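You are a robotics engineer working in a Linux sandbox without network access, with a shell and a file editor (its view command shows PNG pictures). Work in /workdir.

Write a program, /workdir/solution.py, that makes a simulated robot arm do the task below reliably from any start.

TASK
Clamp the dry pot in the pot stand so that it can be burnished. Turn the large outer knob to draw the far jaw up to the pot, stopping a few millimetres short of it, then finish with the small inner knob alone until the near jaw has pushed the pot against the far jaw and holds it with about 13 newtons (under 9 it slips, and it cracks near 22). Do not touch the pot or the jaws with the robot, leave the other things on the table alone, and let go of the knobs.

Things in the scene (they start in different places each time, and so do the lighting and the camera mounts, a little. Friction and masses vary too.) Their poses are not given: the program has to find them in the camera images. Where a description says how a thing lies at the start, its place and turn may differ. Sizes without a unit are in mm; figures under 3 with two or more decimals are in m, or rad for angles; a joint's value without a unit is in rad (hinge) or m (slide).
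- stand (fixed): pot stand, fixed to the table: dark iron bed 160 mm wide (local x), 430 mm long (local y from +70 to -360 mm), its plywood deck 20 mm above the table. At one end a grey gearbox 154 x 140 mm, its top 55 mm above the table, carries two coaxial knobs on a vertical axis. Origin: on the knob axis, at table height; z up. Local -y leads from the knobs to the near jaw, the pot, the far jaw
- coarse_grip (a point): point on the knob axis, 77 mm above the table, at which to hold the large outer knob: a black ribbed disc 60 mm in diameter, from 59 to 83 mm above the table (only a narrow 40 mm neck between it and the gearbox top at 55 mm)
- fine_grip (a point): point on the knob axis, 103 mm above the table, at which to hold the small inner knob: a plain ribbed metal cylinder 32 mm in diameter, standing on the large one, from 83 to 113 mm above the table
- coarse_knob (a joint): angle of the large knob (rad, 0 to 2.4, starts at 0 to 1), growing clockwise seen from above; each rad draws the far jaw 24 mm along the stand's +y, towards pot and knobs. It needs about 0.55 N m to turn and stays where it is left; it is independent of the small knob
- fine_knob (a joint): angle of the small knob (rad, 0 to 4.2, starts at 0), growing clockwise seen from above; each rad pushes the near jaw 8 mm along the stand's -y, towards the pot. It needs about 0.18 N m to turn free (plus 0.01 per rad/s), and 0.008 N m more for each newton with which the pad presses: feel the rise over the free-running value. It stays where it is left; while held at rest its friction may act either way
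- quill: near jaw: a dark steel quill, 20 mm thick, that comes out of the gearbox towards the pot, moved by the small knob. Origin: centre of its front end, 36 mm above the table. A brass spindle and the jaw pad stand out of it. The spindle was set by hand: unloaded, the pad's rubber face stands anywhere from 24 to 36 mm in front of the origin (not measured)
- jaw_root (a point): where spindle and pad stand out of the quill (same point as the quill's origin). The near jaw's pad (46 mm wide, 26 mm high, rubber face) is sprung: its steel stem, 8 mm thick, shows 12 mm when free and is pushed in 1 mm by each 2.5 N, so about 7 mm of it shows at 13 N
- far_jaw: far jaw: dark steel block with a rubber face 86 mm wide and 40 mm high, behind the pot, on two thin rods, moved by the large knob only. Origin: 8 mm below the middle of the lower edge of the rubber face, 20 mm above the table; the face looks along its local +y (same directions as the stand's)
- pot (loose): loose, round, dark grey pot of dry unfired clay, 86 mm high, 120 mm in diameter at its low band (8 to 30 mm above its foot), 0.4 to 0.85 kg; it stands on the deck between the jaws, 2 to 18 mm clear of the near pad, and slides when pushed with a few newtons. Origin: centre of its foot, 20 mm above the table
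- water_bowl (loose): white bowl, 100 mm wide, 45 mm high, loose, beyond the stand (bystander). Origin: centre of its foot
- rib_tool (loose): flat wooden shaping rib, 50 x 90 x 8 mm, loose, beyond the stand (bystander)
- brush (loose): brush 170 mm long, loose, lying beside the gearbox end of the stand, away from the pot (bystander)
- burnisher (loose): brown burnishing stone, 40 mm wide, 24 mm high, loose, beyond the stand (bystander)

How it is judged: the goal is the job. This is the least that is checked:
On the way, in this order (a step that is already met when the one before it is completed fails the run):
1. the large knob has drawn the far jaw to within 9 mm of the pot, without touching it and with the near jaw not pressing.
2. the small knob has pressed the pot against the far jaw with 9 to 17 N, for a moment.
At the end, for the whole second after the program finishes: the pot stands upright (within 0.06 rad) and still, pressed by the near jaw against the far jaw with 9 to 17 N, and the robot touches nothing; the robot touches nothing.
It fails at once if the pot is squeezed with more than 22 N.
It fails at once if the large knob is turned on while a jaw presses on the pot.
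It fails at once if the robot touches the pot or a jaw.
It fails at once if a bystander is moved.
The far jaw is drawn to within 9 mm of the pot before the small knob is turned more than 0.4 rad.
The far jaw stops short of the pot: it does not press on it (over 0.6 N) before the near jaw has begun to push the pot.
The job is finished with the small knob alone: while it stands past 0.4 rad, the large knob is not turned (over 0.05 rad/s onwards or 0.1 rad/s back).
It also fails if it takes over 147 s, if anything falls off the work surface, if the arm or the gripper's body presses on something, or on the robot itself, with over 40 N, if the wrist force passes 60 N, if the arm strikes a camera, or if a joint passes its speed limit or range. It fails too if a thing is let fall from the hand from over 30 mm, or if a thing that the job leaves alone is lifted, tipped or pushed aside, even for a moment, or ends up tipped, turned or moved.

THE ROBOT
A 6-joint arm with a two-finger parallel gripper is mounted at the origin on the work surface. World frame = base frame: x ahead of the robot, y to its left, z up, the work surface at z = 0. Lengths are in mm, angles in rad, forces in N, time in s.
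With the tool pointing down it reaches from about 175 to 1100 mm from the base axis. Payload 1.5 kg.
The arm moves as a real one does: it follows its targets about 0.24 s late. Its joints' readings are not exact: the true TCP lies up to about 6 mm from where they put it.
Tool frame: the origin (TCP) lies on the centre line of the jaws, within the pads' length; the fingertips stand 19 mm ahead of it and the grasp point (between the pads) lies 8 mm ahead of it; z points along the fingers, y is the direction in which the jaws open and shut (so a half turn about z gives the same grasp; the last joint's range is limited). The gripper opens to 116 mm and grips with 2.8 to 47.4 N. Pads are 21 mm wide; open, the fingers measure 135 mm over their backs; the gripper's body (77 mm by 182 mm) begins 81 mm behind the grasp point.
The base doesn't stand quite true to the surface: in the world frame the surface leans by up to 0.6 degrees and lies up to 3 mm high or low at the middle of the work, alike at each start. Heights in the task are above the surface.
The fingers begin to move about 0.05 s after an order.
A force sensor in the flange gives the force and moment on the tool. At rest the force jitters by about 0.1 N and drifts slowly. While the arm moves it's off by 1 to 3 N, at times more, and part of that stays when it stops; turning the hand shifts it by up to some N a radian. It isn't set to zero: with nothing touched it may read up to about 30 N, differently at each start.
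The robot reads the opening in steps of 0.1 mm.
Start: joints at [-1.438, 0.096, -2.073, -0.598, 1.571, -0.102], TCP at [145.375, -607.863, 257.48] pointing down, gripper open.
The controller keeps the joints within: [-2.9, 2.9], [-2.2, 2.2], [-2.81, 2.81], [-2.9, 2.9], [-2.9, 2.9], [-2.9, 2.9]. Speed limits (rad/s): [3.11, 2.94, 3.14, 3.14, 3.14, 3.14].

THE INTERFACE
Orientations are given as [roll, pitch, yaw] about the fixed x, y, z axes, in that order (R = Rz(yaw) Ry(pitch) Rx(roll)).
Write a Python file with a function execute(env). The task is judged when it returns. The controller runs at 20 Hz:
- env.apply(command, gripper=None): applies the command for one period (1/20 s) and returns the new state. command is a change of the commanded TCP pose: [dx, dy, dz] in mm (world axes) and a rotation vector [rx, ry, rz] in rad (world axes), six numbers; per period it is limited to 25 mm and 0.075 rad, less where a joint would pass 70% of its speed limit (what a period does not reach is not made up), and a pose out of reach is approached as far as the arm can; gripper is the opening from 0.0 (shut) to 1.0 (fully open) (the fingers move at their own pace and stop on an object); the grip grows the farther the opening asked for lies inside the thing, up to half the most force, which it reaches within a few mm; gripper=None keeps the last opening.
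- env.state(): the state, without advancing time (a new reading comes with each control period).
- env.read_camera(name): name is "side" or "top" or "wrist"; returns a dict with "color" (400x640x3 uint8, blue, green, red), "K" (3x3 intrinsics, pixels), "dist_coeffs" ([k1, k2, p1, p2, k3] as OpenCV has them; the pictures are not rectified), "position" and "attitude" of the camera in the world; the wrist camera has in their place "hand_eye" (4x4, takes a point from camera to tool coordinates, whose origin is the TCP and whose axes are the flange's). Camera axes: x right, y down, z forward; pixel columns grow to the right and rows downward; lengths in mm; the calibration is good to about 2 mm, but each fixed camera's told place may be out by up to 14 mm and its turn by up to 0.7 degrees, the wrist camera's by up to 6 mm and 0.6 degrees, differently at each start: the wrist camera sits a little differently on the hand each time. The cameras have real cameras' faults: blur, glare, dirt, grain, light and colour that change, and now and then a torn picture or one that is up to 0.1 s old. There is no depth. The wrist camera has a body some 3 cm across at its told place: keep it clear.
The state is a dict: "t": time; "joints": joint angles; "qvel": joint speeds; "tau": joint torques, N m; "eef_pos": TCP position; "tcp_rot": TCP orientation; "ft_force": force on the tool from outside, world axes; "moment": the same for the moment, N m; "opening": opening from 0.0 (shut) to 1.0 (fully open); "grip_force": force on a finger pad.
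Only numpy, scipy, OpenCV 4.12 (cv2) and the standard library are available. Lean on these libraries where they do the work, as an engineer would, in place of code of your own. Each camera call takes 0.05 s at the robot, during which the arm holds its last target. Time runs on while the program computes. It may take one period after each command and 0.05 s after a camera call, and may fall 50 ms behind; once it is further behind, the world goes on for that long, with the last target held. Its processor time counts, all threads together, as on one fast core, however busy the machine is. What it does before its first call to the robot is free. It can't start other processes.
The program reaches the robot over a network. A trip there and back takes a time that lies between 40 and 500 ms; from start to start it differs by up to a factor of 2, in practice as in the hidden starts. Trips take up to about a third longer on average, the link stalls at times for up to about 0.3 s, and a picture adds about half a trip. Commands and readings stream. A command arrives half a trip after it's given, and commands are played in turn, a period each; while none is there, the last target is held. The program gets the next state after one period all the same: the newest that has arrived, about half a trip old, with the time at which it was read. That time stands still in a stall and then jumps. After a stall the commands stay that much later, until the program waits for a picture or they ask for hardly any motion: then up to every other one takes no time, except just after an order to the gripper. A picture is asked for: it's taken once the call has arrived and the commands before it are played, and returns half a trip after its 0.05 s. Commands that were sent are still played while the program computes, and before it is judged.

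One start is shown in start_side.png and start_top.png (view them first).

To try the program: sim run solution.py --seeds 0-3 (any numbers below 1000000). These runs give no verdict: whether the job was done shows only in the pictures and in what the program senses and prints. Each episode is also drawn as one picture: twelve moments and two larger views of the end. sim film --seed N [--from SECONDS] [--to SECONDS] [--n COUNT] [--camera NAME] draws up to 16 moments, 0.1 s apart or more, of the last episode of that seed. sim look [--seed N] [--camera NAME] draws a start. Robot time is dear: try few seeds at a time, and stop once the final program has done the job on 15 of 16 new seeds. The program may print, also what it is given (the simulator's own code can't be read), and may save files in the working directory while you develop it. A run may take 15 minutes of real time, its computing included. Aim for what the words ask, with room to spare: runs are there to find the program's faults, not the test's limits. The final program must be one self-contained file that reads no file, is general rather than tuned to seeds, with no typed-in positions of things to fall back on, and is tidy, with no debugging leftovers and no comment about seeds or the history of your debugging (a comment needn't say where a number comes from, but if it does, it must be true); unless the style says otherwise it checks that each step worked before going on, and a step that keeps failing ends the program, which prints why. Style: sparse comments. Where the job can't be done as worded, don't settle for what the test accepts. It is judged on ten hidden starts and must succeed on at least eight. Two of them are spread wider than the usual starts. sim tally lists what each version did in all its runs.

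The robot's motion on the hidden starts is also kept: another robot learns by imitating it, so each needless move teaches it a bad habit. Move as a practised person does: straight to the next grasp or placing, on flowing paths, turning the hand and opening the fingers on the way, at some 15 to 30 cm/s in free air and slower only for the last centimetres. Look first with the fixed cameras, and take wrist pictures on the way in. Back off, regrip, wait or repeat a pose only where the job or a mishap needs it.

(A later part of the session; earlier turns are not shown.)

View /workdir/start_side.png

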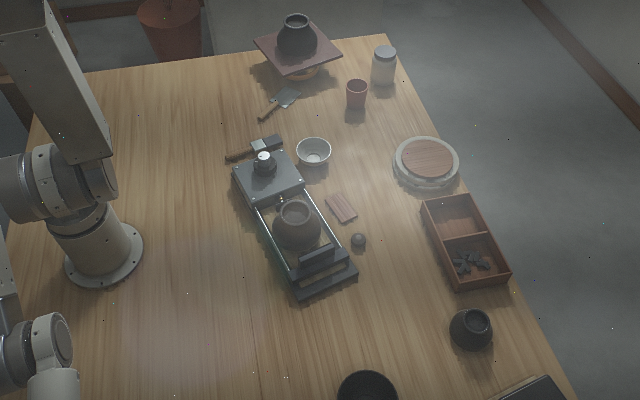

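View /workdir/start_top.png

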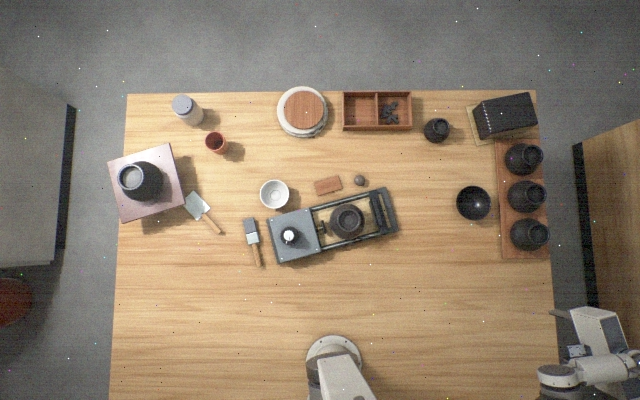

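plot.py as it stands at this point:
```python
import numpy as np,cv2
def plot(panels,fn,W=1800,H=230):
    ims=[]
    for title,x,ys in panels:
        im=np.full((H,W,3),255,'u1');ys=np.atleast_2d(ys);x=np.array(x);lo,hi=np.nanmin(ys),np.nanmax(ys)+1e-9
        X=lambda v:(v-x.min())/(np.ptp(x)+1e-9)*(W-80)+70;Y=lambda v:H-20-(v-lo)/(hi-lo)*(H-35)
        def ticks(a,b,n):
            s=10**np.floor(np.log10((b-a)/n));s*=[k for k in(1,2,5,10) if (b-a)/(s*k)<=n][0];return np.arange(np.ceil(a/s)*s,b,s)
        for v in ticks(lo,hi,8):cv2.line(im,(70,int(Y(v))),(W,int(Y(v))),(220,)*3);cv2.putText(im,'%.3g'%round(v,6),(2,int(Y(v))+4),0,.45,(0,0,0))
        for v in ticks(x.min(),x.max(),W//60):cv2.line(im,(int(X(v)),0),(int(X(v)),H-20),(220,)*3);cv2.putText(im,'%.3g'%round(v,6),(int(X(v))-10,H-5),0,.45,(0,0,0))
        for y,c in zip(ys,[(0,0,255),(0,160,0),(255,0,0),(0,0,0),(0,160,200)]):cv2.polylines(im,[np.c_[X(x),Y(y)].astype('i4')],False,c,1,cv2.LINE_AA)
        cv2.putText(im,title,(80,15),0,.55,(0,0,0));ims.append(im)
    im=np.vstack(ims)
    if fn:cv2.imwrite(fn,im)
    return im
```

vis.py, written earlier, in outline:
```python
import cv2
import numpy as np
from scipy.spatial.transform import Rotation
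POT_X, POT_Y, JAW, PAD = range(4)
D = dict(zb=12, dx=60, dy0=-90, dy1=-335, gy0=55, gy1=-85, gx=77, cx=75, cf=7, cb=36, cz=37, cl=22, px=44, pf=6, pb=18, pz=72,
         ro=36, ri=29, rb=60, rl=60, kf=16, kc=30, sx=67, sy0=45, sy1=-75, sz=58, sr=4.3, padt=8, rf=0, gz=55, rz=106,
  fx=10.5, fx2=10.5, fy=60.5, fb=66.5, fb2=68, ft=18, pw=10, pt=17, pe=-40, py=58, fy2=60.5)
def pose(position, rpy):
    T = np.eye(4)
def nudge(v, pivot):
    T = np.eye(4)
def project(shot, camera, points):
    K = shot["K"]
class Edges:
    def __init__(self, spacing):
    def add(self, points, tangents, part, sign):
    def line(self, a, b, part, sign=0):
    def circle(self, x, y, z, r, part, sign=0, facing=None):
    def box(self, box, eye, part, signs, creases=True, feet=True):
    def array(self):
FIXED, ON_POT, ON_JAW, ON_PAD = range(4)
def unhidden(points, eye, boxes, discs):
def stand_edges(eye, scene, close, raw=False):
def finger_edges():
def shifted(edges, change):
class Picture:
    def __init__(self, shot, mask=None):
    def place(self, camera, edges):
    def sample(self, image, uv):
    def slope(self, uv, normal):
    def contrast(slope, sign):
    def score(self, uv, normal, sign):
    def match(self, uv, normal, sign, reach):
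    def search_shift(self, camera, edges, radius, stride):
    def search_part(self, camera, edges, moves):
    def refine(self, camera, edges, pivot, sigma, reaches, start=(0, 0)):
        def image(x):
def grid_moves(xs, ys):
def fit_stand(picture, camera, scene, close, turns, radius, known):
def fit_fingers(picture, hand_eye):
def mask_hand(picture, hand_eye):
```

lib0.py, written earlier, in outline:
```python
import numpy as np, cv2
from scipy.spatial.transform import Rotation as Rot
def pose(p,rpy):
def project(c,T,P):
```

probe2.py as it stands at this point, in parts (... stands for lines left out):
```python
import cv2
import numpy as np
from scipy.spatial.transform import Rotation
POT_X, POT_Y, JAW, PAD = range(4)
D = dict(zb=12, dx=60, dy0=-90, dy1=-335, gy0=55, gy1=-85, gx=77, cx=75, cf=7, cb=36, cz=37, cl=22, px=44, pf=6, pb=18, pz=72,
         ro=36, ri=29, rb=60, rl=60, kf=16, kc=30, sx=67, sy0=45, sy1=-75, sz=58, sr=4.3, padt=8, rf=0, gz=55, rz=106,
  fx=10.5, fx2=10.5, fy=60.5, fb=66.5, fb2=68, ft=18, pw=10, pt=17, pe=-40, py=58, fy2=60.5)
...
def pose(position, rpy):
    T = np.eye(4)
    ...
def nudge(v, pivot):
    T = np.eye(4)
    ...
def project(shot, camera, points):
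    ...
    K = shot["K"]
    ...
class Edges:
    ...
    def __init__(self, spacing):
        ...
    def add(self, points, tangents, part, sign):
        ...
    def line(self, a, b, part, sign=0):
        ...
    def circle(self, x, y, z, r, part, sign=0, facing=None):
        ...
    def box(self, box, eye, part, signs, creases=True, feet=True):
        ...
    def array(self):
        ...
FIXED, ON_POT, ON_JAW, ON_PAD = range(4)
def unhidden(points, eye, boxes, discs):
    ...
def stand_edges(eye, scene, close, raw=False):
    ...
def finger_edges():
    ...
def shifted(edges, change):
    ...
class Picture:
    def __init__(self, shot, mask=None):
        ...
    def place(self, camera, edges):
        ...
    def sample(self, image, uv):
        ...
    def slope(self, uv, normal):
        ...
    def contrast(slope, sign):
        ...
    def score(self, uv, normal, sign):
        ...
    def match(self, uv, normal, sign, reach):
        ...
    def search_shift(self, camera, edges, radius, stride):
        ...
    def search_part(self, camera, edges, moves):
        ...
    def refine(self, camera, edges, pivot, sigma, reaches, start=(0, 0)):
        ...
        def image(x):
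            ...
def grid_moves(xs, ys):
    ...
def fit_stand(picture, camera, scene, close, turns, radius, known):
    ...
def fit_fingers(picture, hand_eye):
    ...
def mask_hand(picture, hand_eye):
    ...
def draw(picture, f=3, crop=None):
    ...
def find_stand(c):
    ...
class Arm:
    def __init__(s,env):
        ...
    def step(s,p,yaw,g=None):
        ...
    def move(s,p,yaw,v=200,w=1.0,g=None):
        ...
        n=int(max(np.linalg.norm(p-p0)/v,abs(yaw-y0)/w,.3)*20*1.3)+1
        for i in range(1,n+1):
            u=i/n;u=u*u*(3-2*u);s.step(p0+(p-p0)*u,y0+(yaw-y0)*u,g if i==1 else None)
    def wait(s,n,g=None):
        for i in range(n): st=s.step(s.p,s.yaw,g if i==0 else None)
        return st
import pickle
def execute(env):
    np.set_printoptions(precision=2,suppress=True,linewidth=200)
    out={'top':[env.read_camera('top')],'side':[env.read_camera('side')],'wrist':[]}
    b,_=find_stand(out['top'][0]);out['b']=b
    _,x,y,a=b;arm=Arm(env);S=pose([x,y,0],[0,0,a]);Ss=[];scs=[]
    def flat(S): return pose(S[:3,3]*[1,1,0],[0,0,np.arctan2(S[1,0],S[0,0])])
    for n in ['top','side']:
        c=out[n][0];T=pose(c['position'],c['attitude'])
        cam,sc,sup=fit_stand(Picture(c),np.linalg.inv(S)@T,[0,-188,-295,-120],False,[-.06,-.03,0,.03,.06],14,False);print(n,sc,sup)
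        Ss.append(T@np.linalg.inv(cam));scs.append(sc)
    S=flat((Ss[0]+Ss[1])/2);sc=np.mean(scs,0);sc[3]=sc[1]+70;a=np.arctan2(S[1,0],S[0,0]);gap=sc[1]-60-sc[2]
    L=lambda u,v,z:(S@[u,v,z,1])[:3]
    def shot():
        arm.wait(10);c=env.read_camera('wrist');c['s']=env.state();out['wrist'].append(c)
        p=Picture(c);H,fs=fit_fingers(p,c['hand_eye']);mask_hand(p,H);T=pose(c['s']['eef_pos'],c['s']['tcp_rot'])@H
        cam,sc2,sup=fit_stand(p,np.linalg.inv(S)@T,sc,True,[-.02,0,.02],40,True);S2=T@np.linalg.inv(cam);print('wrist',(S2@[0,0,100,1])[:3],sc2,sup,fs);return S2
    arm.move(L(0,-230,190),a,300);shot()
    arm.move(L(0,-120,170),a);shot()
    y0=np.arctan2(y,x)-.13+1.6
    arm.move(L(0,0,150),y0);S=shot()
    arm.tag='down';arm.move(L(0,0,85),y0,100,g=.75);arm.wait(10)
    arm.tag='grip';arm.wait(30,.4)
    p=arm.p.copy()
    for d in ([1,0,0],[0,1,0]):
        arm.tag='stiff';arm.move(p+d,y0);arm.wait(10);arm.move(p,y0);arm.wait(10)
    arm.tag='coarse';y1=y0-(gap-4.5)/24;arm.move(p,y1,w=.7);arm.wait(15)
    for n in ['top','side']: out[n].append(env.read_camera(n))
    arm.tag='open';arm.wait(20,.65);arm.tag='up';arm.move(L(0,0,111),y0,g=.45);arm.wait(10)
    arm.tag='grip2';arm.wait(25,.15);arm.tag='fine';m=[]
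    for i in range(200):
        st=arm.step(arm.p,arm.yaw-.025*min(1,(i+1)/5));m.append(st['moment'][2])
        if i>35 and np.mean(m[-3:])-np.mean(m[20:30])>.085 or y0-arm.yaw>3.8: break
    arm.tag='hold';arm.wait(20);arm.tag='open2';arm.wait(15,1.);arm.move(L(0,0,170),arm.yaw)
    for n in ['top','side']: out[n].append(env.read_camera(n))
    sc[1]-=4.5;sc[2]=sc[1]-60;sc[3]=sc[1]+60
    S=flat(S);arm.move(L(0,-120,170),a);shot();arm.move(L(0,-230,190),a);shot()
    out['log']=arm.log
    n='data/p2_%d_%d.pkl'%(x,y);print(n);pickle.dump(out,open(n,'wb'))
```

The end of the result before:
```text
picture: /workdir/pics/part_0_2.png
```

```bash
cd /workdir; python3 - <<'E'
s=open('probe2.py').read()
s=s.replace("arm.move(L(0,0,111),y0,g=.45);arm.wait(10)","arm.move(L(0,0,111),y0);arm.wait(10)")
s=s.replace("arm.wait(25,.15)","arm.wait(35,.15)")
s=s.replace("def execute(env):\n","""def execute(env):
    try: run(env)
    finally: pickle.dump(OUT,open('data/p2_%d_%d.pkl'%tuple(OUT['b'][1:3]),'wb'))
OUT={}
def run(env):
""").replace("out={'top':[env.read_camera('top')],'side':[env.read_camera('side')],'wrist':[]}","out=OUT;out.update({'top':[env.read_camera('top')],'side':[env.read_camera('side')],'wrist':[]})").replace("arm=Arm(env);","arm=Arm(env);out['log']=arm.log;")
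open('probe2.py','w').write(s)
E
sim run probe2.py --seeds 2-3
cat > pm.py <<'E'
from plot import *
import pickle,glob
for k,f in enumerate(sorted(glob.glob('data/p2_*'))):
    L=[l for l in pickle.load(open(f,'rb'))['log'] if l['tag']];L=L[:[l['tag'] for l in L].index('open2')+20];g=lambda k:np.array([l[k] for l in L]);t=g('t')
    print(f,[(l['tag'],round(l['t'],1)) for l,m in zip(L[1:],L) if l['tag']!=m['tag']])
    plot([('F',t,(g('ft_force')-g('ft_force')[20]).T),('Mz',t,g('moment')[:,2]-g('moment')[20,2]),('Mxy',t,(g('moment')-g('moment')[20]).T[:2]),('q6, -cy',t,[g('joints')[:,5]-g('joints')[0,5],g('cy')[0]-g('cy')]),('pos err',t,np.clip(g('eef_pos')-g('cp'),-3,3).T),('open mm/ grip',t,[g('opening')*116,g('grip_force')]),('tau6',t,g('tau')[:,5])],f'/tmp/m{k}.png')
E
python3 pm.py
```

View /tmp/m0.png

View /tmp/m1.png

```text
seed 2: ran (36.97 s, 1.01 s of it while the program computed)
  peaks (forces smoothed over 0.04 s; joint_speed as a share of its limit): {'wrist_N': 22.81, 'joint_speed': 0.45}
  printed:
    top [   1.66 -192.79 -278.2  -120.  ] [0.88 0.63 0.71 0.  ]
    side [   0.63 -192.35 -278.97 -120.  ] [0.8  0.77 0.81 0.  ]
    wrist [461.39  97.43 102.86] [   0.88 -194.03 -279.65 -127.67] [0.81 0.62 0.7  0.4 ] 0.7257272902984458
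    wrist [460.11  97.92 102.03] [   0.75 -193.95 -280.14 -132.49] [0.8  0.52 0.54 0.52] 0.5672221240398784
    wrist [459.98  96.94 102.66] [  -4.85 -200.57 -286.58 -112.21] [0.65 0.   0.   0.45] 0.8364779243528581
    wrist [461.24  96.   102.44] [   0.85 -197.84 -258.79 -139.85] [0.75 0.55 0.58 0.8 ] 0.6691333573495744
    wrist [461.18  96.7  102.73] [   0.86 -198.36 -258.33 -139.04] [0.8  0.56 0.63 0.86] 0.8360779348378
    data/p2_459_93.pkl
seed 3: ran (43.21 s, 0.92 s of it while the program computed)
  peaks (forces smoothed over 0.04 s; joint_speed as a share of its limit): {'wrist_N': 24.35, 'joint_speed': 0.42}
  printed:
    top [  -4.7  -193.47 -292.76 -120.  ] [0.87 0.68 0.73 0.  ]
    side [  -3.55 -193.99 -293.5  -120.  ] [0.86 0.79 0.82 0.  ]
    wrist [567.    62.54 102.77] [  -3.98 -195.88 -293.91 -123.83] [0.87 0.65 0.71 0.57] 0.8881493858272227
    wrist [565.52  61.62 103.75] [  -3.62 -193.89 -293.43 -122.33] [0.77 0.57 0.78 0.98] 0.7742781381958601
    wrist [564.79  62.55 103.14] [   1.01 -185.24 -301.13 -113.82] [0.65 0.22 0.   0.57] 0.824149922101235
    wrist [564.5   59.2  102.37] [  -4.15 -197.05 -258.42 -140.28] [0.74 0.6  0.57 0.88] 0.7541450060004915
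    wrist [566.09  61.42 103.11] [  -3.93 -199.21 -258.97 -140.07] [0.85 0.66 0.76 0.99] 0.9290511625899616
    data/p2_565_44.pkl
seed 2 drawn, picture: /workdir/pics/film_8_2.png
seed 3 drawn, picture: /workdir/pics/film_8_3.png
2 run
data/p2_459_93.pkl [('grip', 11.2), ('stiff', 12.7), ('coarse', 16.3), ('open', 19.8), ('up', 20.8), ('grip2', 22.5), ('fine', 24.2), ('hold', 28.6), ('open2', 29.6)]
data/p2_565_44.pkl [('grip', 12.6), ('stiff', 14.1), ('coarse', 17.7), ('open', 22.7), ('up', 23.7), ('grip2', 26.1), ('fine', 27.8), ('hold', 33.3), ('open2', 34.4)]
```

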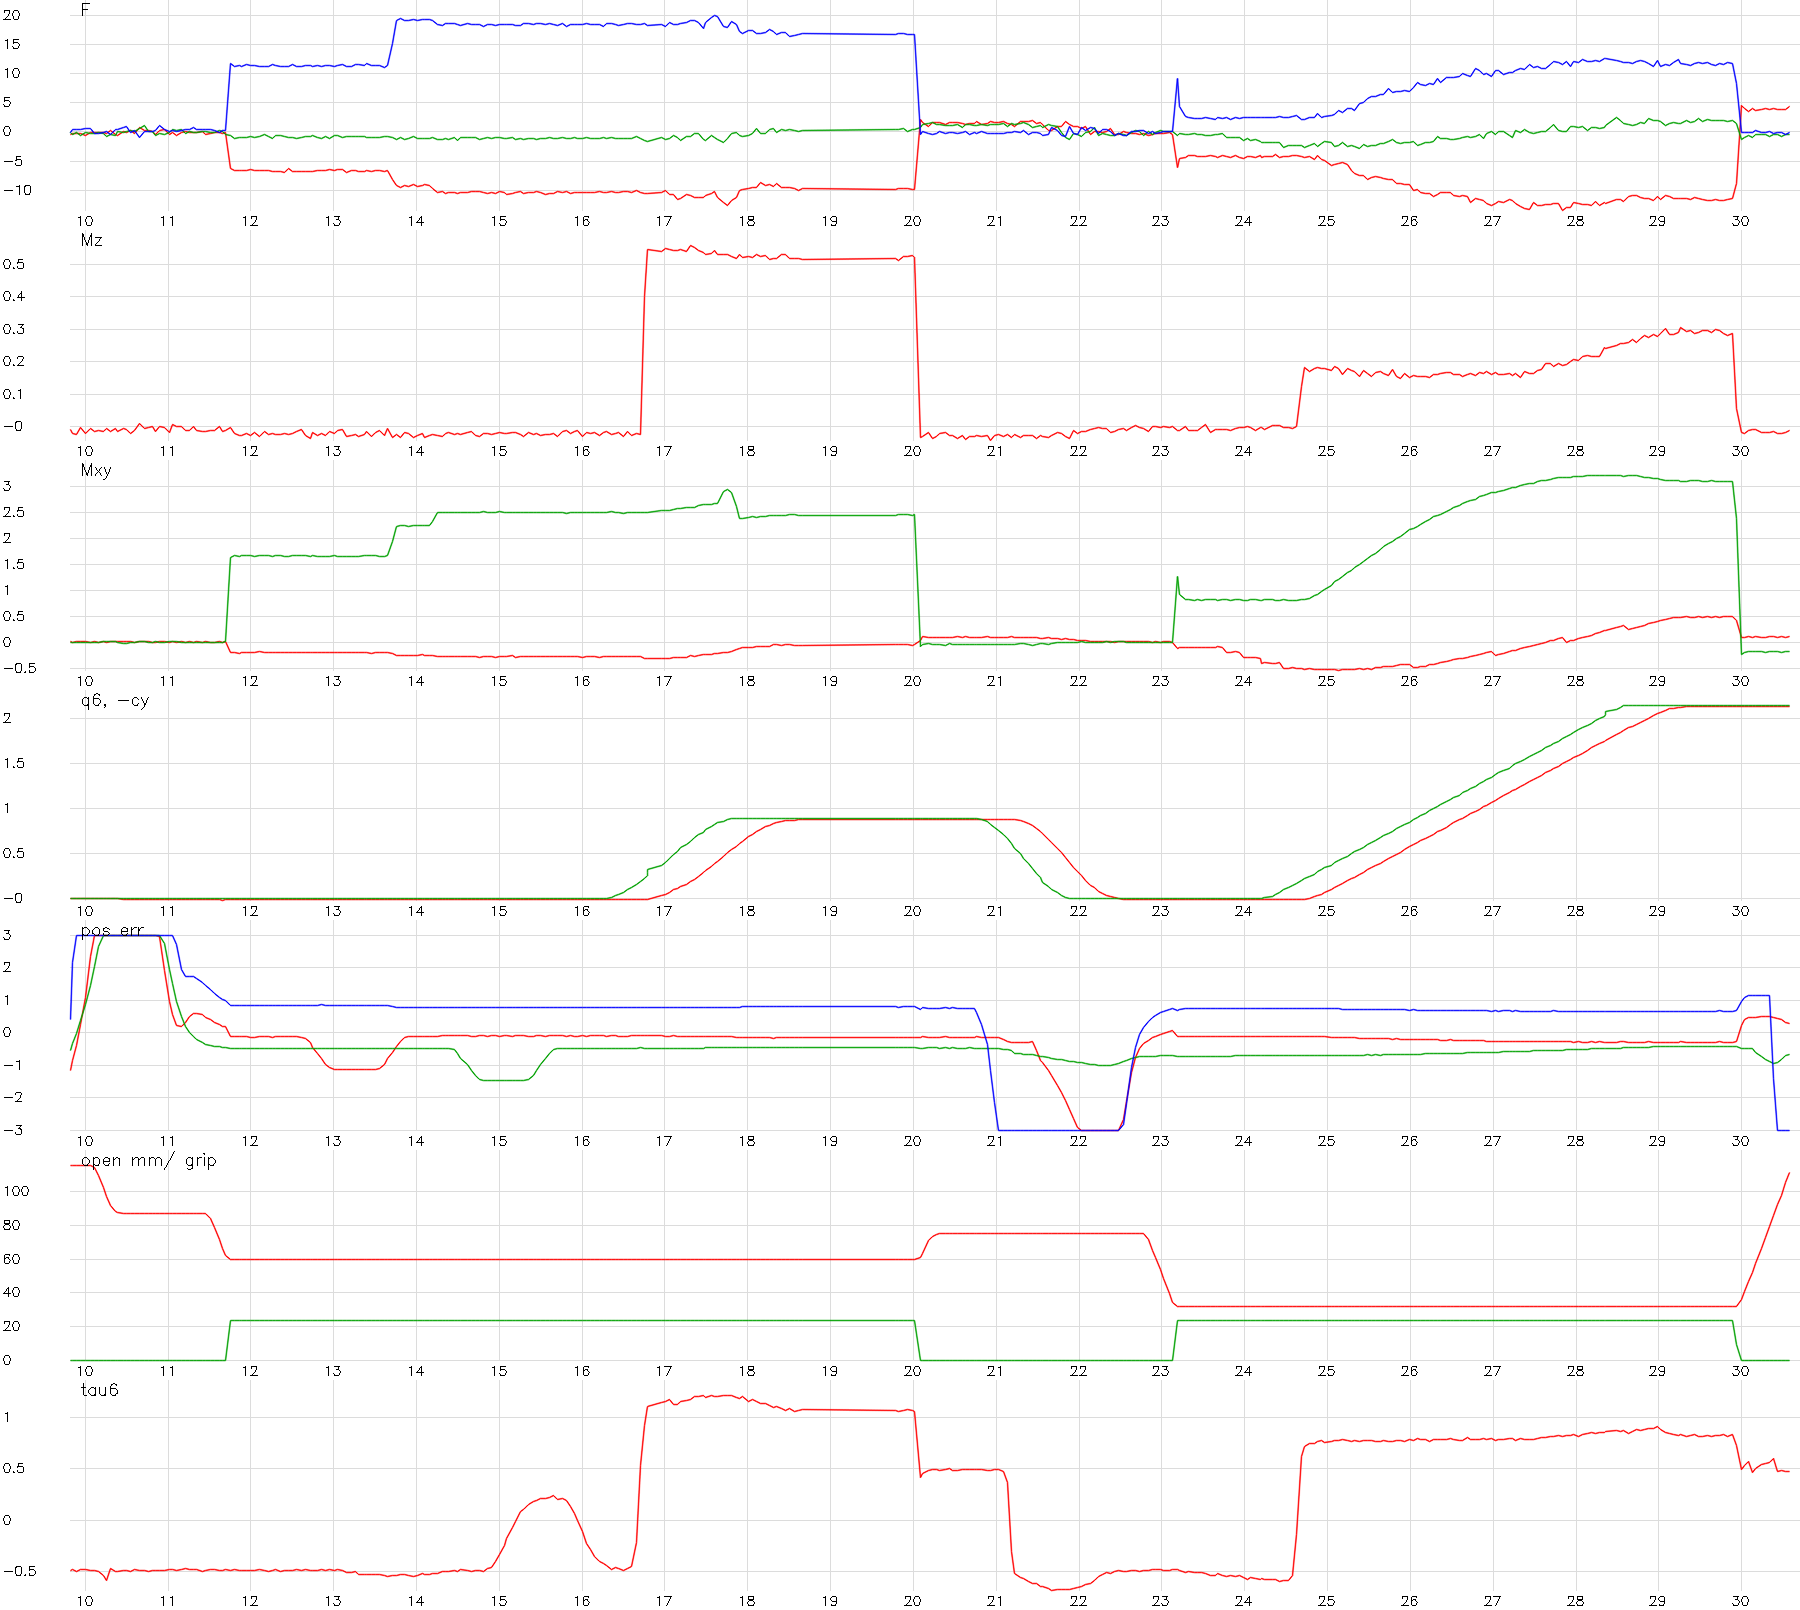

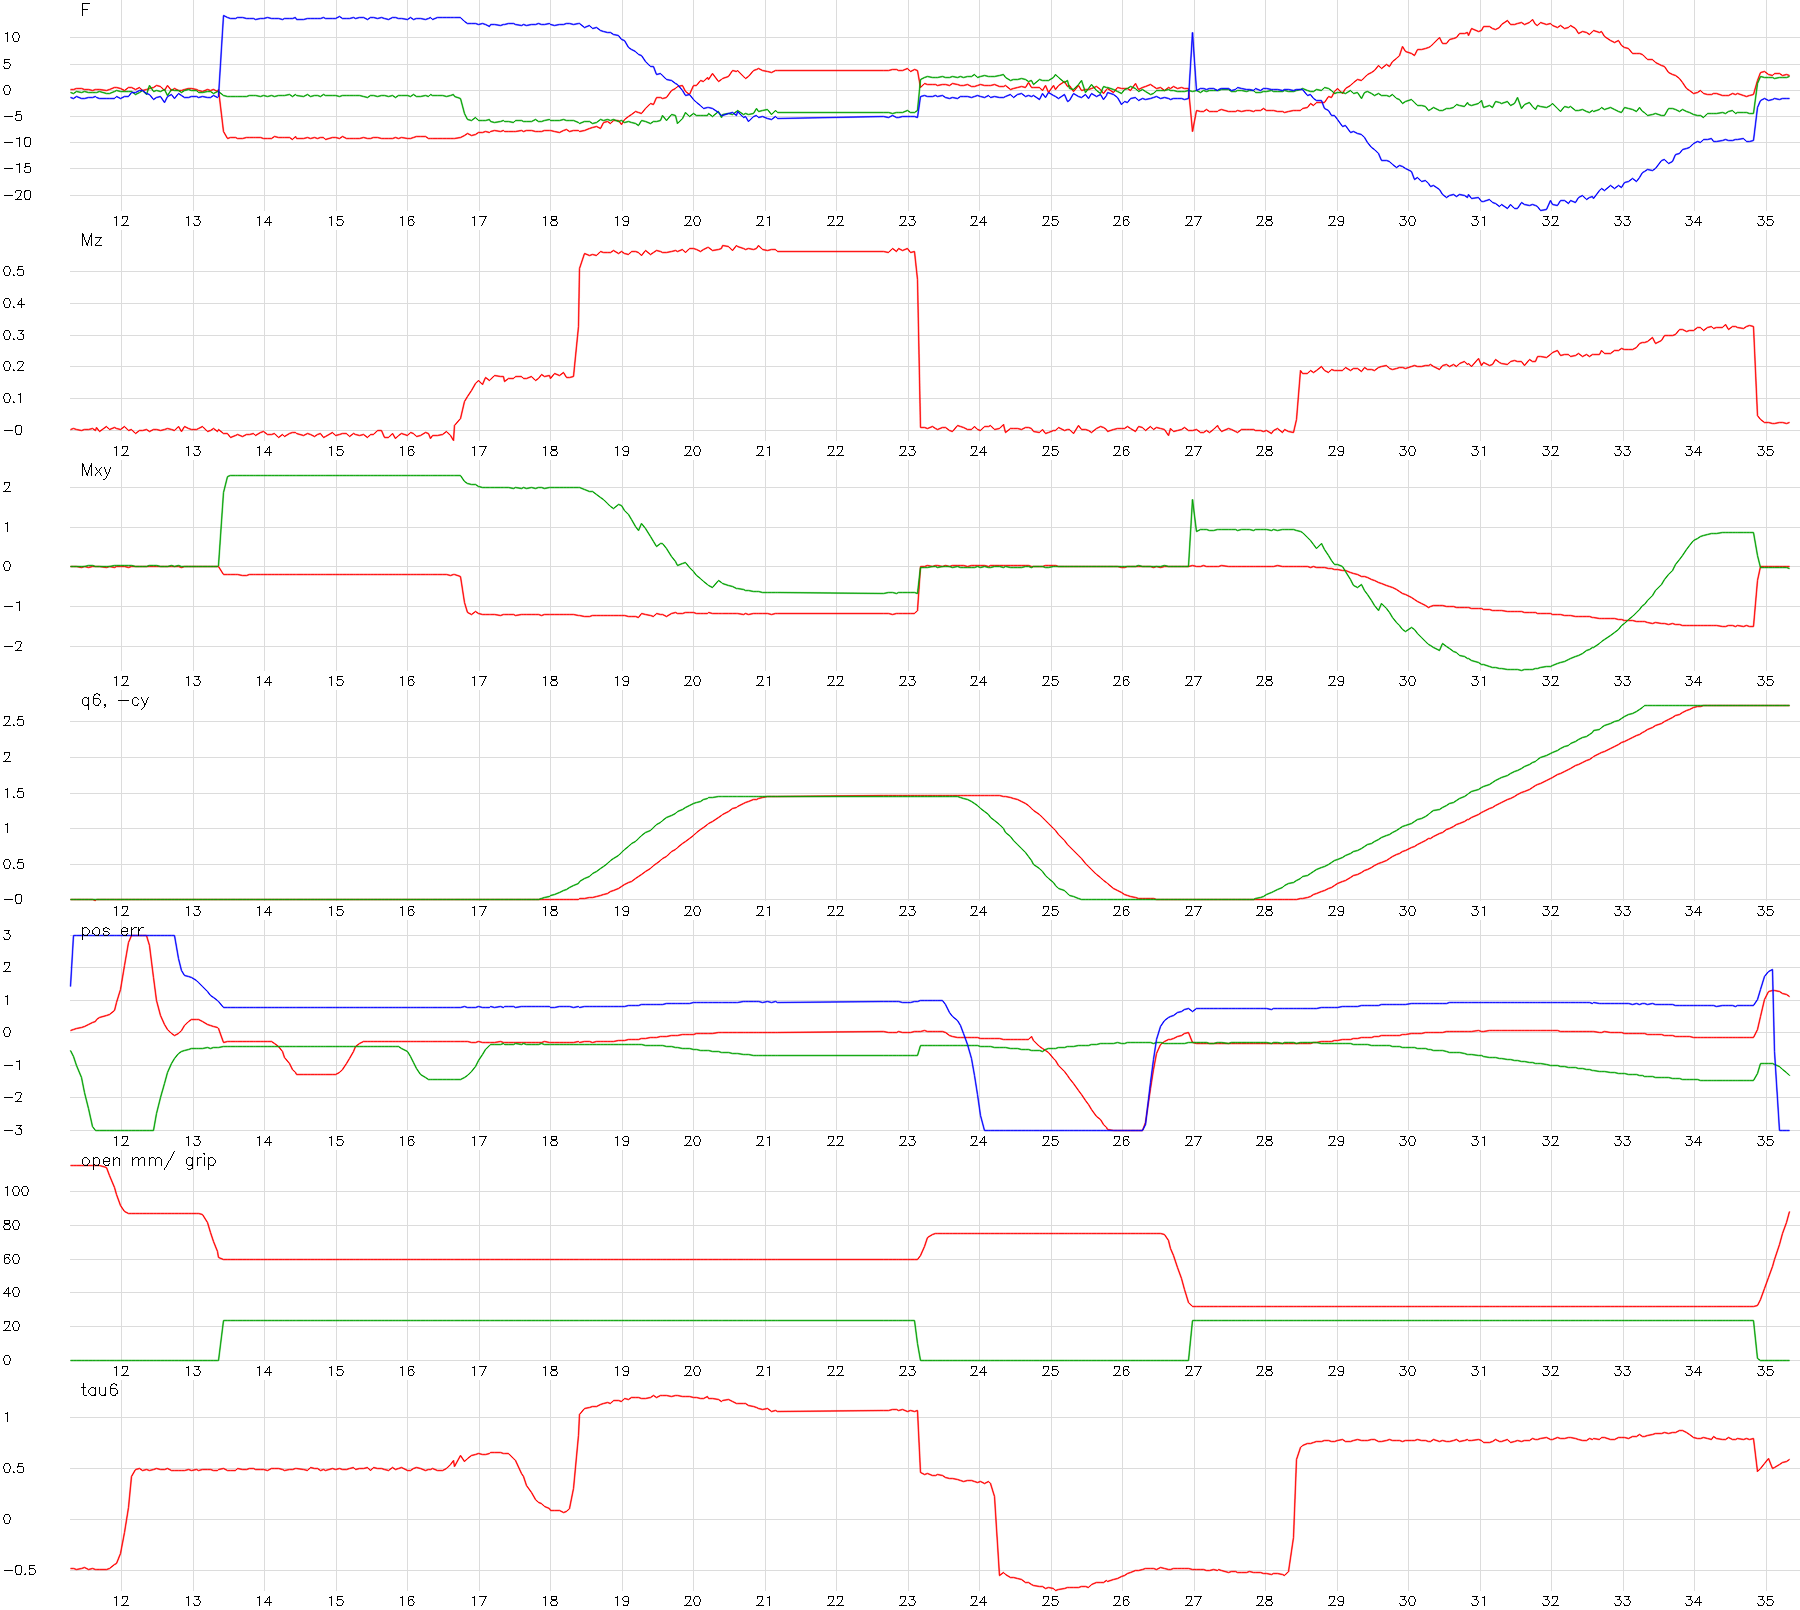

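```bash
cd /workdir; python3 - <<'E'
from plot import *
import pickle,glob,cv2
P=[];ims=[]
for k,f in enumerate(sorted(glob.glob('data/p2_*'))):
    a=pickle.load(open(f,'rb'));L=[l for l in a['log'] if l['tag'] in('fine','hold')];g=lambda k:np.array([l[k] for l in L]);q=g('joints')[:,5];q=q-q[0];m=q>.05
    P+=[('Mz',q[m],g('moment')[m,2]),('tau6',q[m],g('tau')[m,5]),('qvel',q[m],g('qvel')[m,5])]
    ims.append(np.hstack([cv2.resize(((a['wrist'][i]['color'][130:270,240:400]/255.)**.6*255).astype('u1'),None,fx=5,fy=5,interpolation=cv2.INTER_CUBIC) for i in (1,3)]))
plot(P,'/tmp/a.png');cv2.imwrite('/tmp/b.png',np.vstack(ims))
E
```

View /tmp/a.png

View /tmp/b.png

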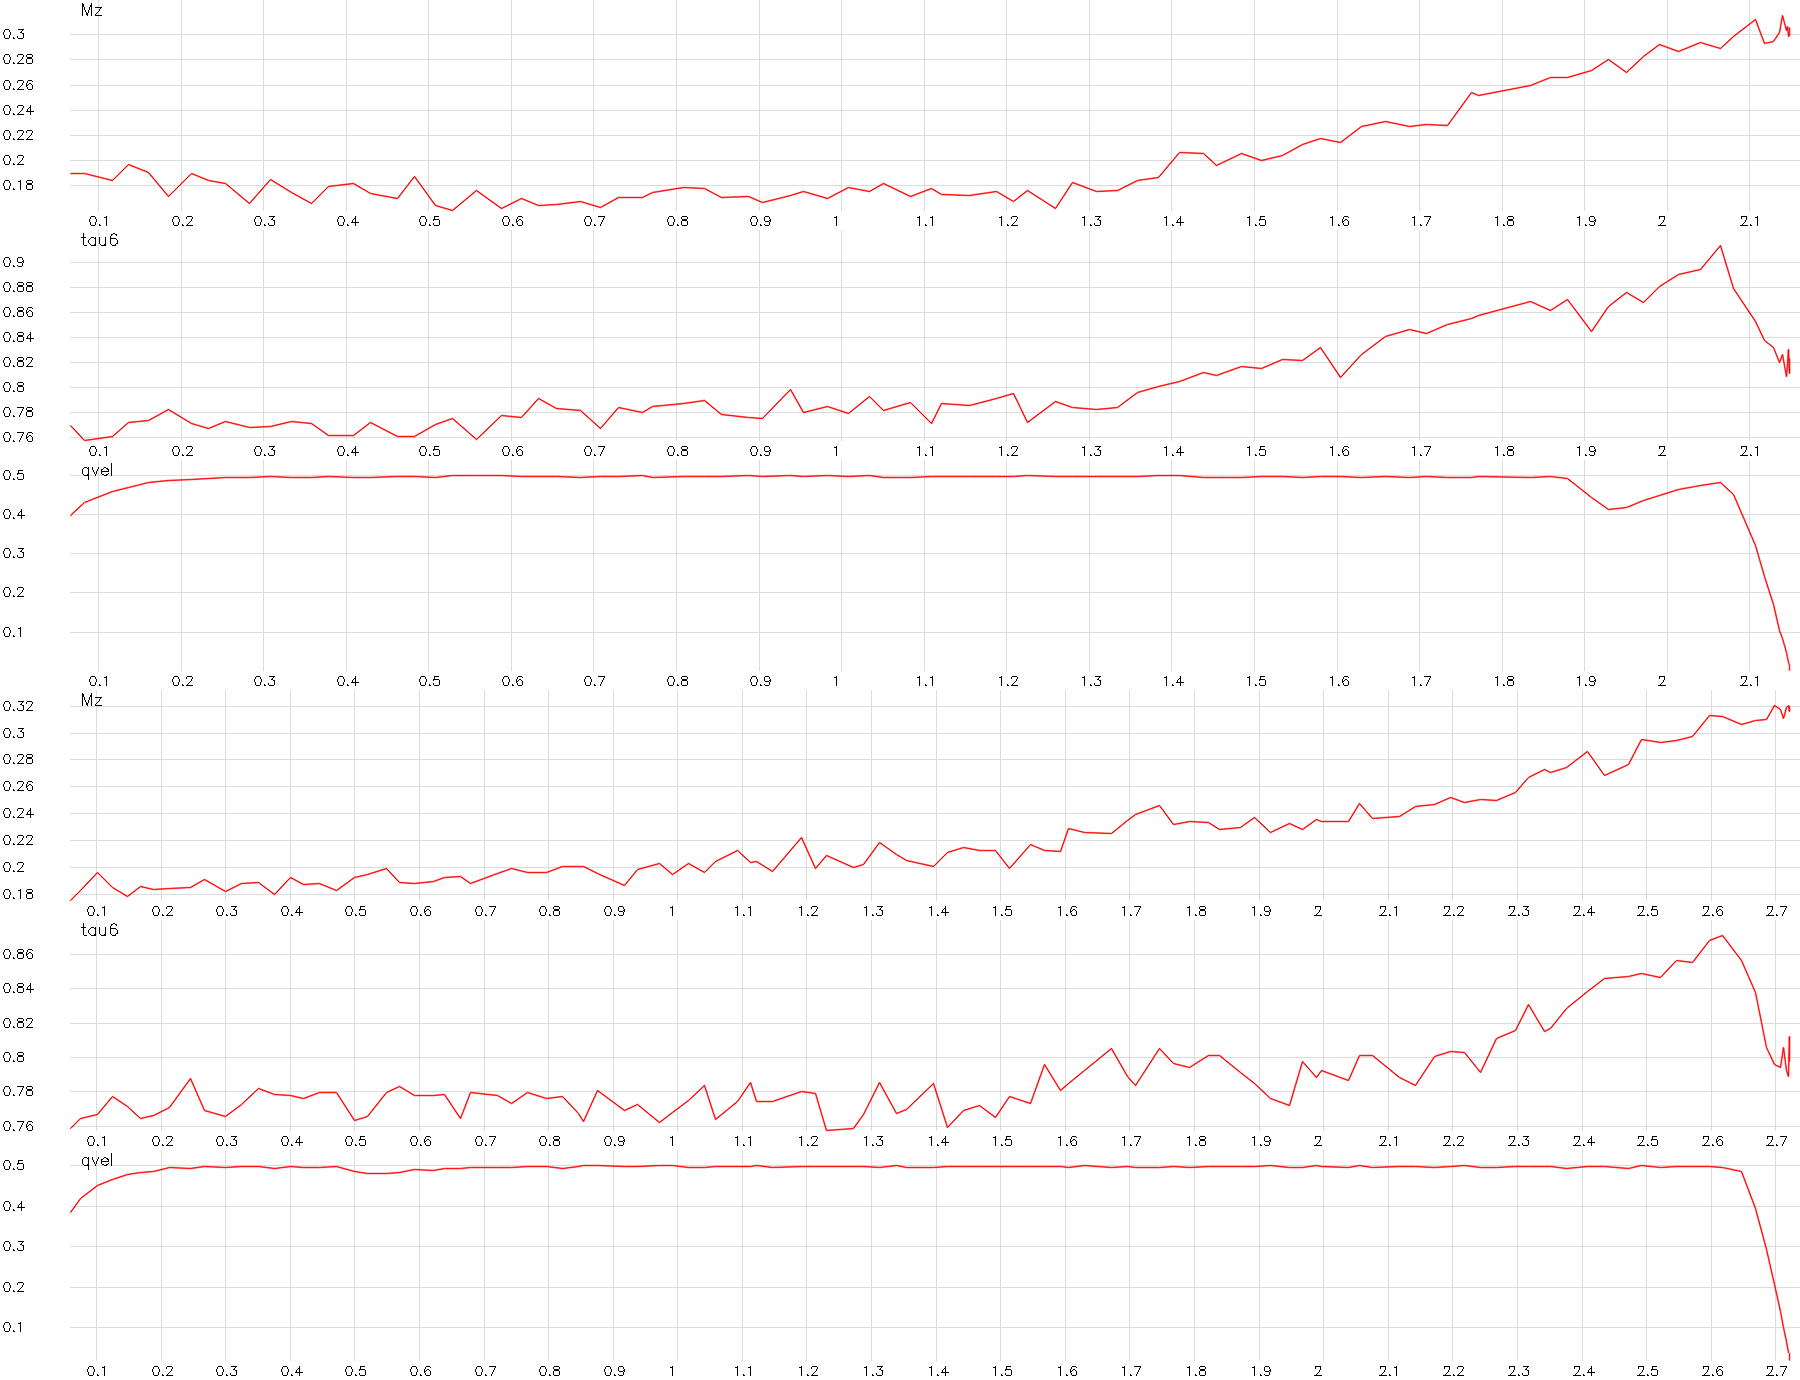

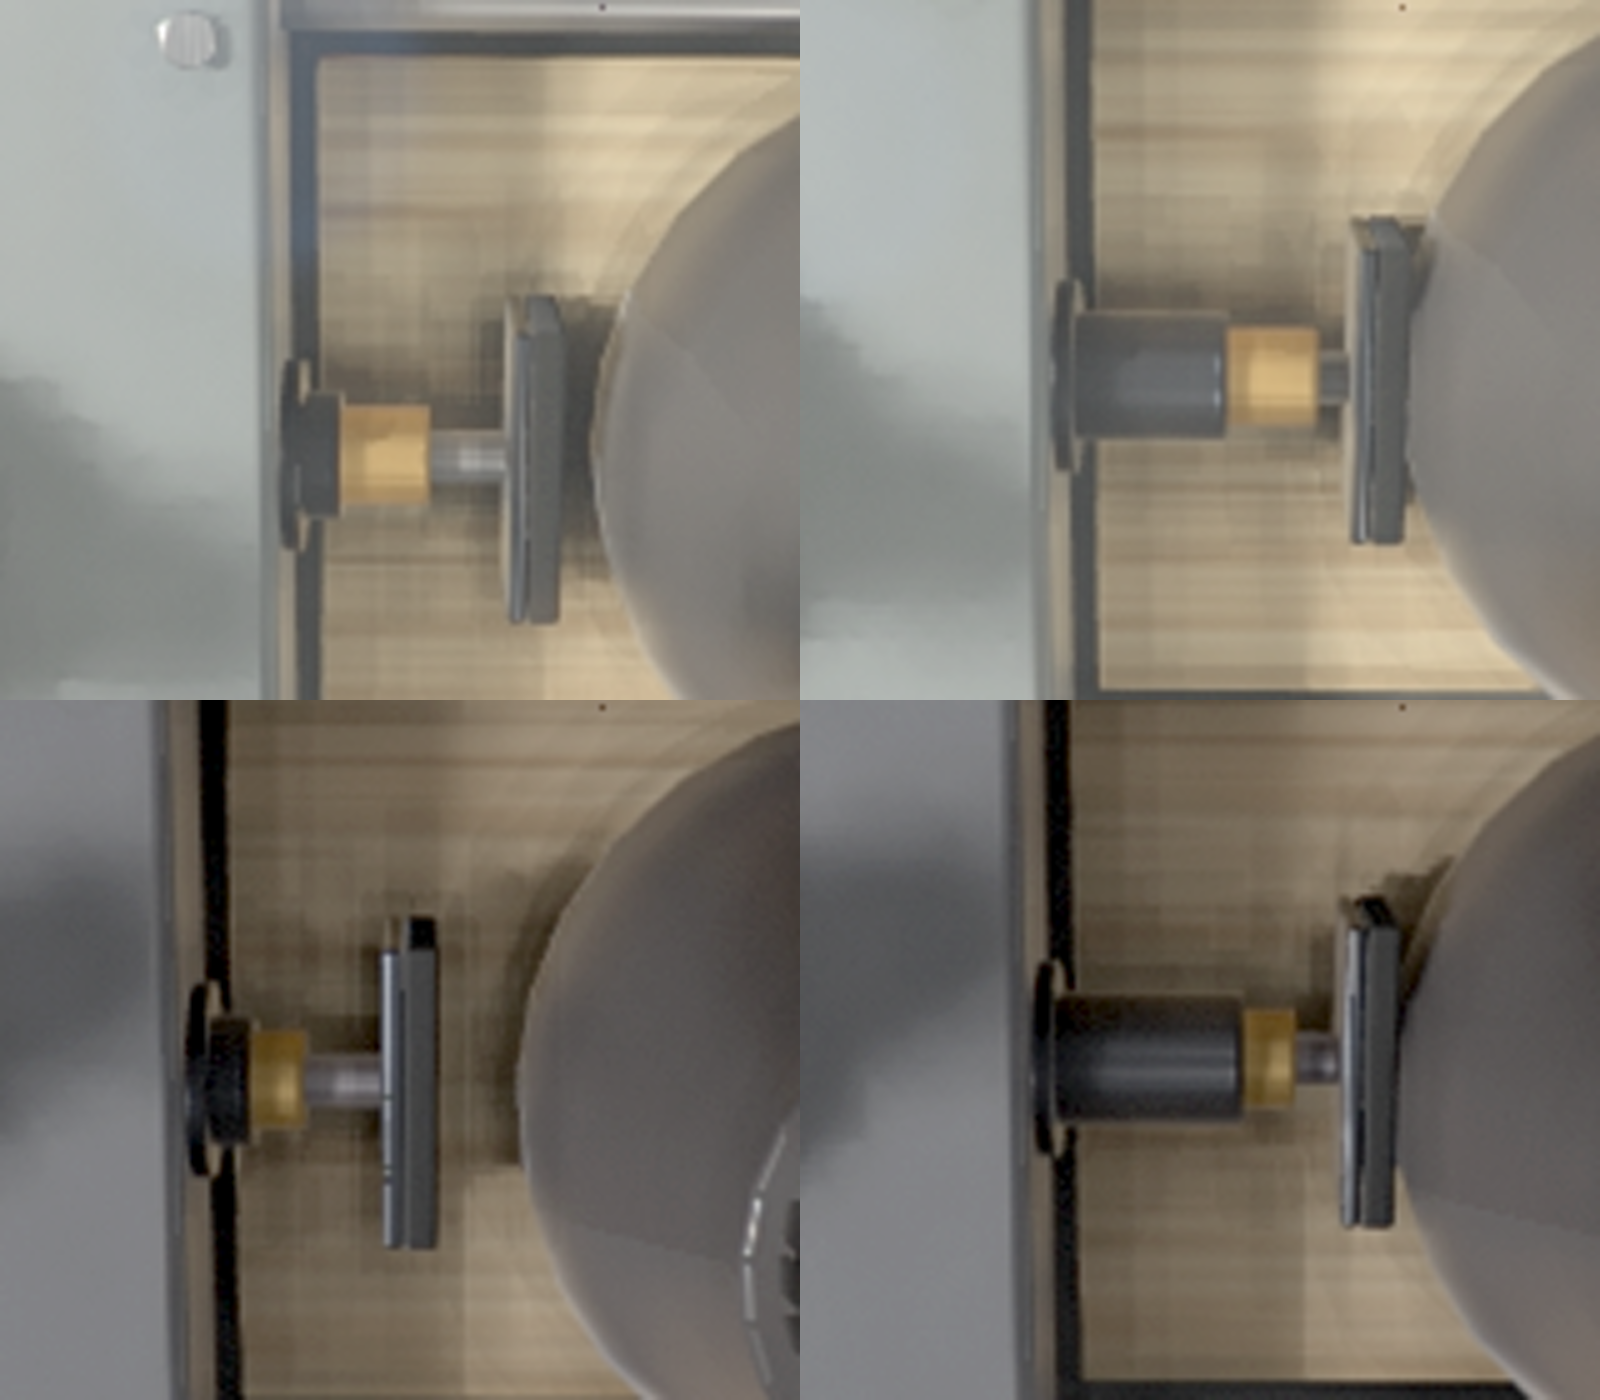

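```bash
cd /workdir; python3 - <<'E'
import numpy as np,pickle,glob
np.set_printoptions(precision=4,suppress=True)
for f in sorted(glob.glob('data/p[12]_*')):
    L=pickle.load(open(f,'rb'))['log'];g=lambda k:np.array([l[k] for l in L]);t,i=np.unique(g('t'),return_index=True)
    v=g('qvel')[i,5];tau=g('tau')[i,5];gf=g('grip_force')[i];M=g('moment')[i,2];acc=np.gradient(v,t);ab=np.r_[0,np.diff(v)/np.diff(t)]
    ok=np.r_[False,np.diff(t)<.12]
    for name,m,y in [('free',(gf<1)&(abs(v)>.1)&ok,tau),('held',(gf>1)&(v>.05)&ok,tau-M)]:
      if m.sum()>20:
        for a in (acc,ab):
          A=np.c_[np.sign(v),v,a][m];c=np.linalg.lstsq(A,y[m],rcond=None)[0];print(f,name,m.sum(),c,(y[m]-A@c).std().round(4))
E
cat > t3.py <<'E'
from vis import *
from lib0 import find_stand
import pickle
np.set_printoptions(precision=2,suppress=True,linewidth=200)
a=pickle.load(open('data/p0_95226770.pkl','rb'))
for s in range(24):
    o=[]
    for n in ('top','side'):
        c=dict(a[n][0],color=cv2.imread(f'looks/{n}_{s}.png'));T=pose(c['position'],c['attitude'])
        (v,x,y,yaw),v2=find_stand(c);S=pose([x,y,0],[0,0,yaw])
        cam,sc,sup=fit_stand(Picture(c),np.linalg.inv(S)@T,[0,-188,-295,-120],False,[-.06,-.03,0,.03,.06],14,False)
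        o+=[np.array([v,v2,yaw]),sc[:3],sup[:3],round(sc[1]-60-sc[2],1)]
    print(s,*o)
E
python3 t3.py
```

```text
data/p1_393_294.pkl free 183 [0.487  0.1772 0.0131] 0.0075
data/p1_393_294.pkl free 183 [0.487  0.1763 0.0131] 0.0075
data/p1_461_65.pkl free 166 [0.4852 0.1804 0.0144] 0.0083
data/p1_461_65.pkl free 166 [0.4855 0.1787 0.0138] 0.0086
data/p2_459_93.pkl free 141 [0.4857 0.1781 0.0122] 0.0077
data/p2_459_93.pkl free 141 [0.4865 0.1754 0.0119] 0.0081
data/p2_459_93.pkl held 126 [0.507  0.2005 0.0004] 0.018
data/p2_459_93.pkl held 126 [0.5073 0.2    0.0031] 0.0179
data/p2_565_44.pkl free 129 [0.4883 0.1757 0.0136] 0.0074
data/p2_565_44.pkl free 129 [0.489  0.1738 0.0133] 0.0078
data/p2_565_44.pkl held 170 [0.4801 0.196  0.023 ] 0.0177
data/p2_565_44.pkl held 170 [0.481  0.1939 0.0218] 0.0179
0 [0.69 0.51 0.  ] [   3.33 -191.53 -282.98] [0.87 0.72 0.82] 31.4 [0.54 0.51 0.  ] [   2.74 -192.03 -284.96] [0.9  0.82 0.85] 32.9
1 [0.54 0.46 0.49] [   5.69 -192.79 -286.27] [0.61 0.62 0.65] 33.5 [0.53 0.42 0.56] [  -2.36 -195.09 -289.42] [0.86 0.66 0.74] 34.3
2 [0.64 0.45 0.07] [   2.34 -192.23 -277.73] [0.87 0.62 0.73] 25.5 [0.54 0.5  0.14] [   0.77 -193.55 -279.8 ] [0.78 0.77 0.82] 26.2
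3 [ 0.71  0.59 -0.42] [  -5.63 -192.76 -291.98] [0.86 0.71 0.73] 39.2 [ 0.6   0.58 -0.35] [  -3.15 -194.15 -293.68] [0.86 0.79 0.82] 39.5
4 [ 0.68  0.56 -0.35] [   1.49 -191.92 -281.95] [0.93 0.73 0.85] 30.0 [ 0.56  0.54 -0.42] [   1.45 -194.17 -284.75] [0.85 0.8  0.82] 30.6
5 [0.56 0.41 0.  ] [  -4.35 -193.72 -278.94] [0.82 0.53 0.76] 25.2 [0.47 0.45 0.14] [  -4.02 -193.01 -278.59] [0.75 0.73 0.76] 25.6
6 [ 0.63  0.48 -0.21] [   2.78 -191.77 -295.4 ] [0.9  0.68 0.62] 43.6 [ 0.53  0.51 -0.21] [   4.44 -193.3  -295.72] [0.83 0.74 0.85] 42.4
7 [ 0.65  0.56 -0.42] [  -3.4  -190.09 -283.83] [0.88 0.57 0.74] 33.7 [0.56 0.54 2.86] [   1.24 -165.54 -304.87] [0.27 0.24 0.25] 79.3
8 [0.68 0.55 0.14] [   2.28 -193.76 -288.41] [0.87 0.65 0.66] 34.6 [0.61 0.55 0.21] [  -0.34 -183.59 -277.99] [0.5  0.78 0.72] 34.4
9 [ 0.62  0.51 -0.35] [   2.16 -190.16 -274.7 ] [0.85 0.66 0.77] 24.5 [ 0.57  0.55 -0.35] [   3.02 -192.38 -277.43] [0.91 0.72 0.72] 25.1
10 [0.72 0.58 0.  ] [  -2.05 -193.72 -289.64] [0.87 0.7  0.7 ] 35.9 [0.6  0.52 0.  ] [   0.4  -196.62 -293.36] [0.81 0.69 0.72] 36.7
11 [ 0.65  0.56 -0.28] [  -3.01 -189.48 -283.74] [0.64 0.55 0.62] 34.3 [ 0.58  0.56 -0.35] [  -1.94 -191.51 -286.95] [0.85 0.8  0.8 ] 35.4
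12 [0.53 0.42 0.  ] [  -2.16 -193.95 -277.18] [0.8  0.62 0.8 ] 23.2 [0.46 0.4  0.07] [  -2.12 -184.84 -265.64] [0.46 0.48 0.78] 20.8
13 [0.66 0.56 0.  ] [   0.5  -186.95 -269.74] [0.53 0.58 0.7 ] 22.8 [ 0.52  0.52 -3.14] [  -2.71 -170.58 -263.25] [0.16 0.26 0.26] 32.7
14 [0.57 0.52 0.63] [  -1.98 -190.93 -284.59] [0.81 0.56 0.82] 33.7 [0.45 0.44 0.63] [  -1.05 -187.62 -278.8 ] [0.62 0.7  0.77] 31.2
15 [0.61 0.45 0.  ] [   0.98 -192.15 -285.75] [0.8  0.68 0.75] 33.6 [0.57 0.43 0.07] [   8.67 -188.34 -279.99] [0.37 0.42 0.71] 31.6
16 [0.57 0.37 0.14] [   1.43 -193.14 -284.71] [0.79 0.52 0.76] 31.6 [0.52 0.46 0.07] [   7.89 -188.13 -278.14] [0.53 0.83 0.67] 30.0
17 [ 0.67  0.46 -0.07] [  -3.96 -192.92 -284.78] [0.83 0.66 0.8 ] 31.9 [0.57 0.45 0.  ] [  -3.11 -193.88 -287.34] [0.88 0.73 0.74] 33.5
18 [ 0.56  0.53 -0.35] [   1.96 -190.39 -279.  ] [0.82 0.65 0.71] 28.6 [0.54 0.5  2.93] [   4.27 -176.5  -263.31] [0.25 0.26 0.17] 26.8
19 [0.68 0.59 0.  ] [  -2.37 -191.27 -280.38] [0.89 0.64 0.71] 29.1 [ 0.49  0.46 -3.14] [  -0.45 -225.07 -310.06] [0.46 0.75 0.48] 25.0
20 [0.58 0.39 0.  ] [  -1.8  -194.78 -284.5 ] [0.84 0.71 0.79] 29.7 [0.48 0.41 0.  ] [  -2.49 -173.44 -262.79] [0.63 0.74 0.84] 29.4
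21 [ 0.71  0.45 -0.14] [   1.02 -191.31 -287.84] [0.85 0.7  0.83] 36.5 [ 0.52  0.41 -0.14] [   0.73 -192.04 -290.2 ] [0.84 0.72 0.87] 38.2
22 [0.52 0.43 0.07] [   0.17 -192.07 -299.2 ] [0.84 0.59 0.73] 47.1 [0.54 0.44 0.07] [  -0.47 -189.6  -297.  ] [0.83 0.76 0.75] 47.4
23 [0.67 0.57 0.14] [   0.45 -191.36 -284.47] [0.89 0.69 0.75] 33.1 [0.53 0.53 0.21] [  -1.38 -179.79 -271.94] [0.52 0.77 0.76] 32.1
```

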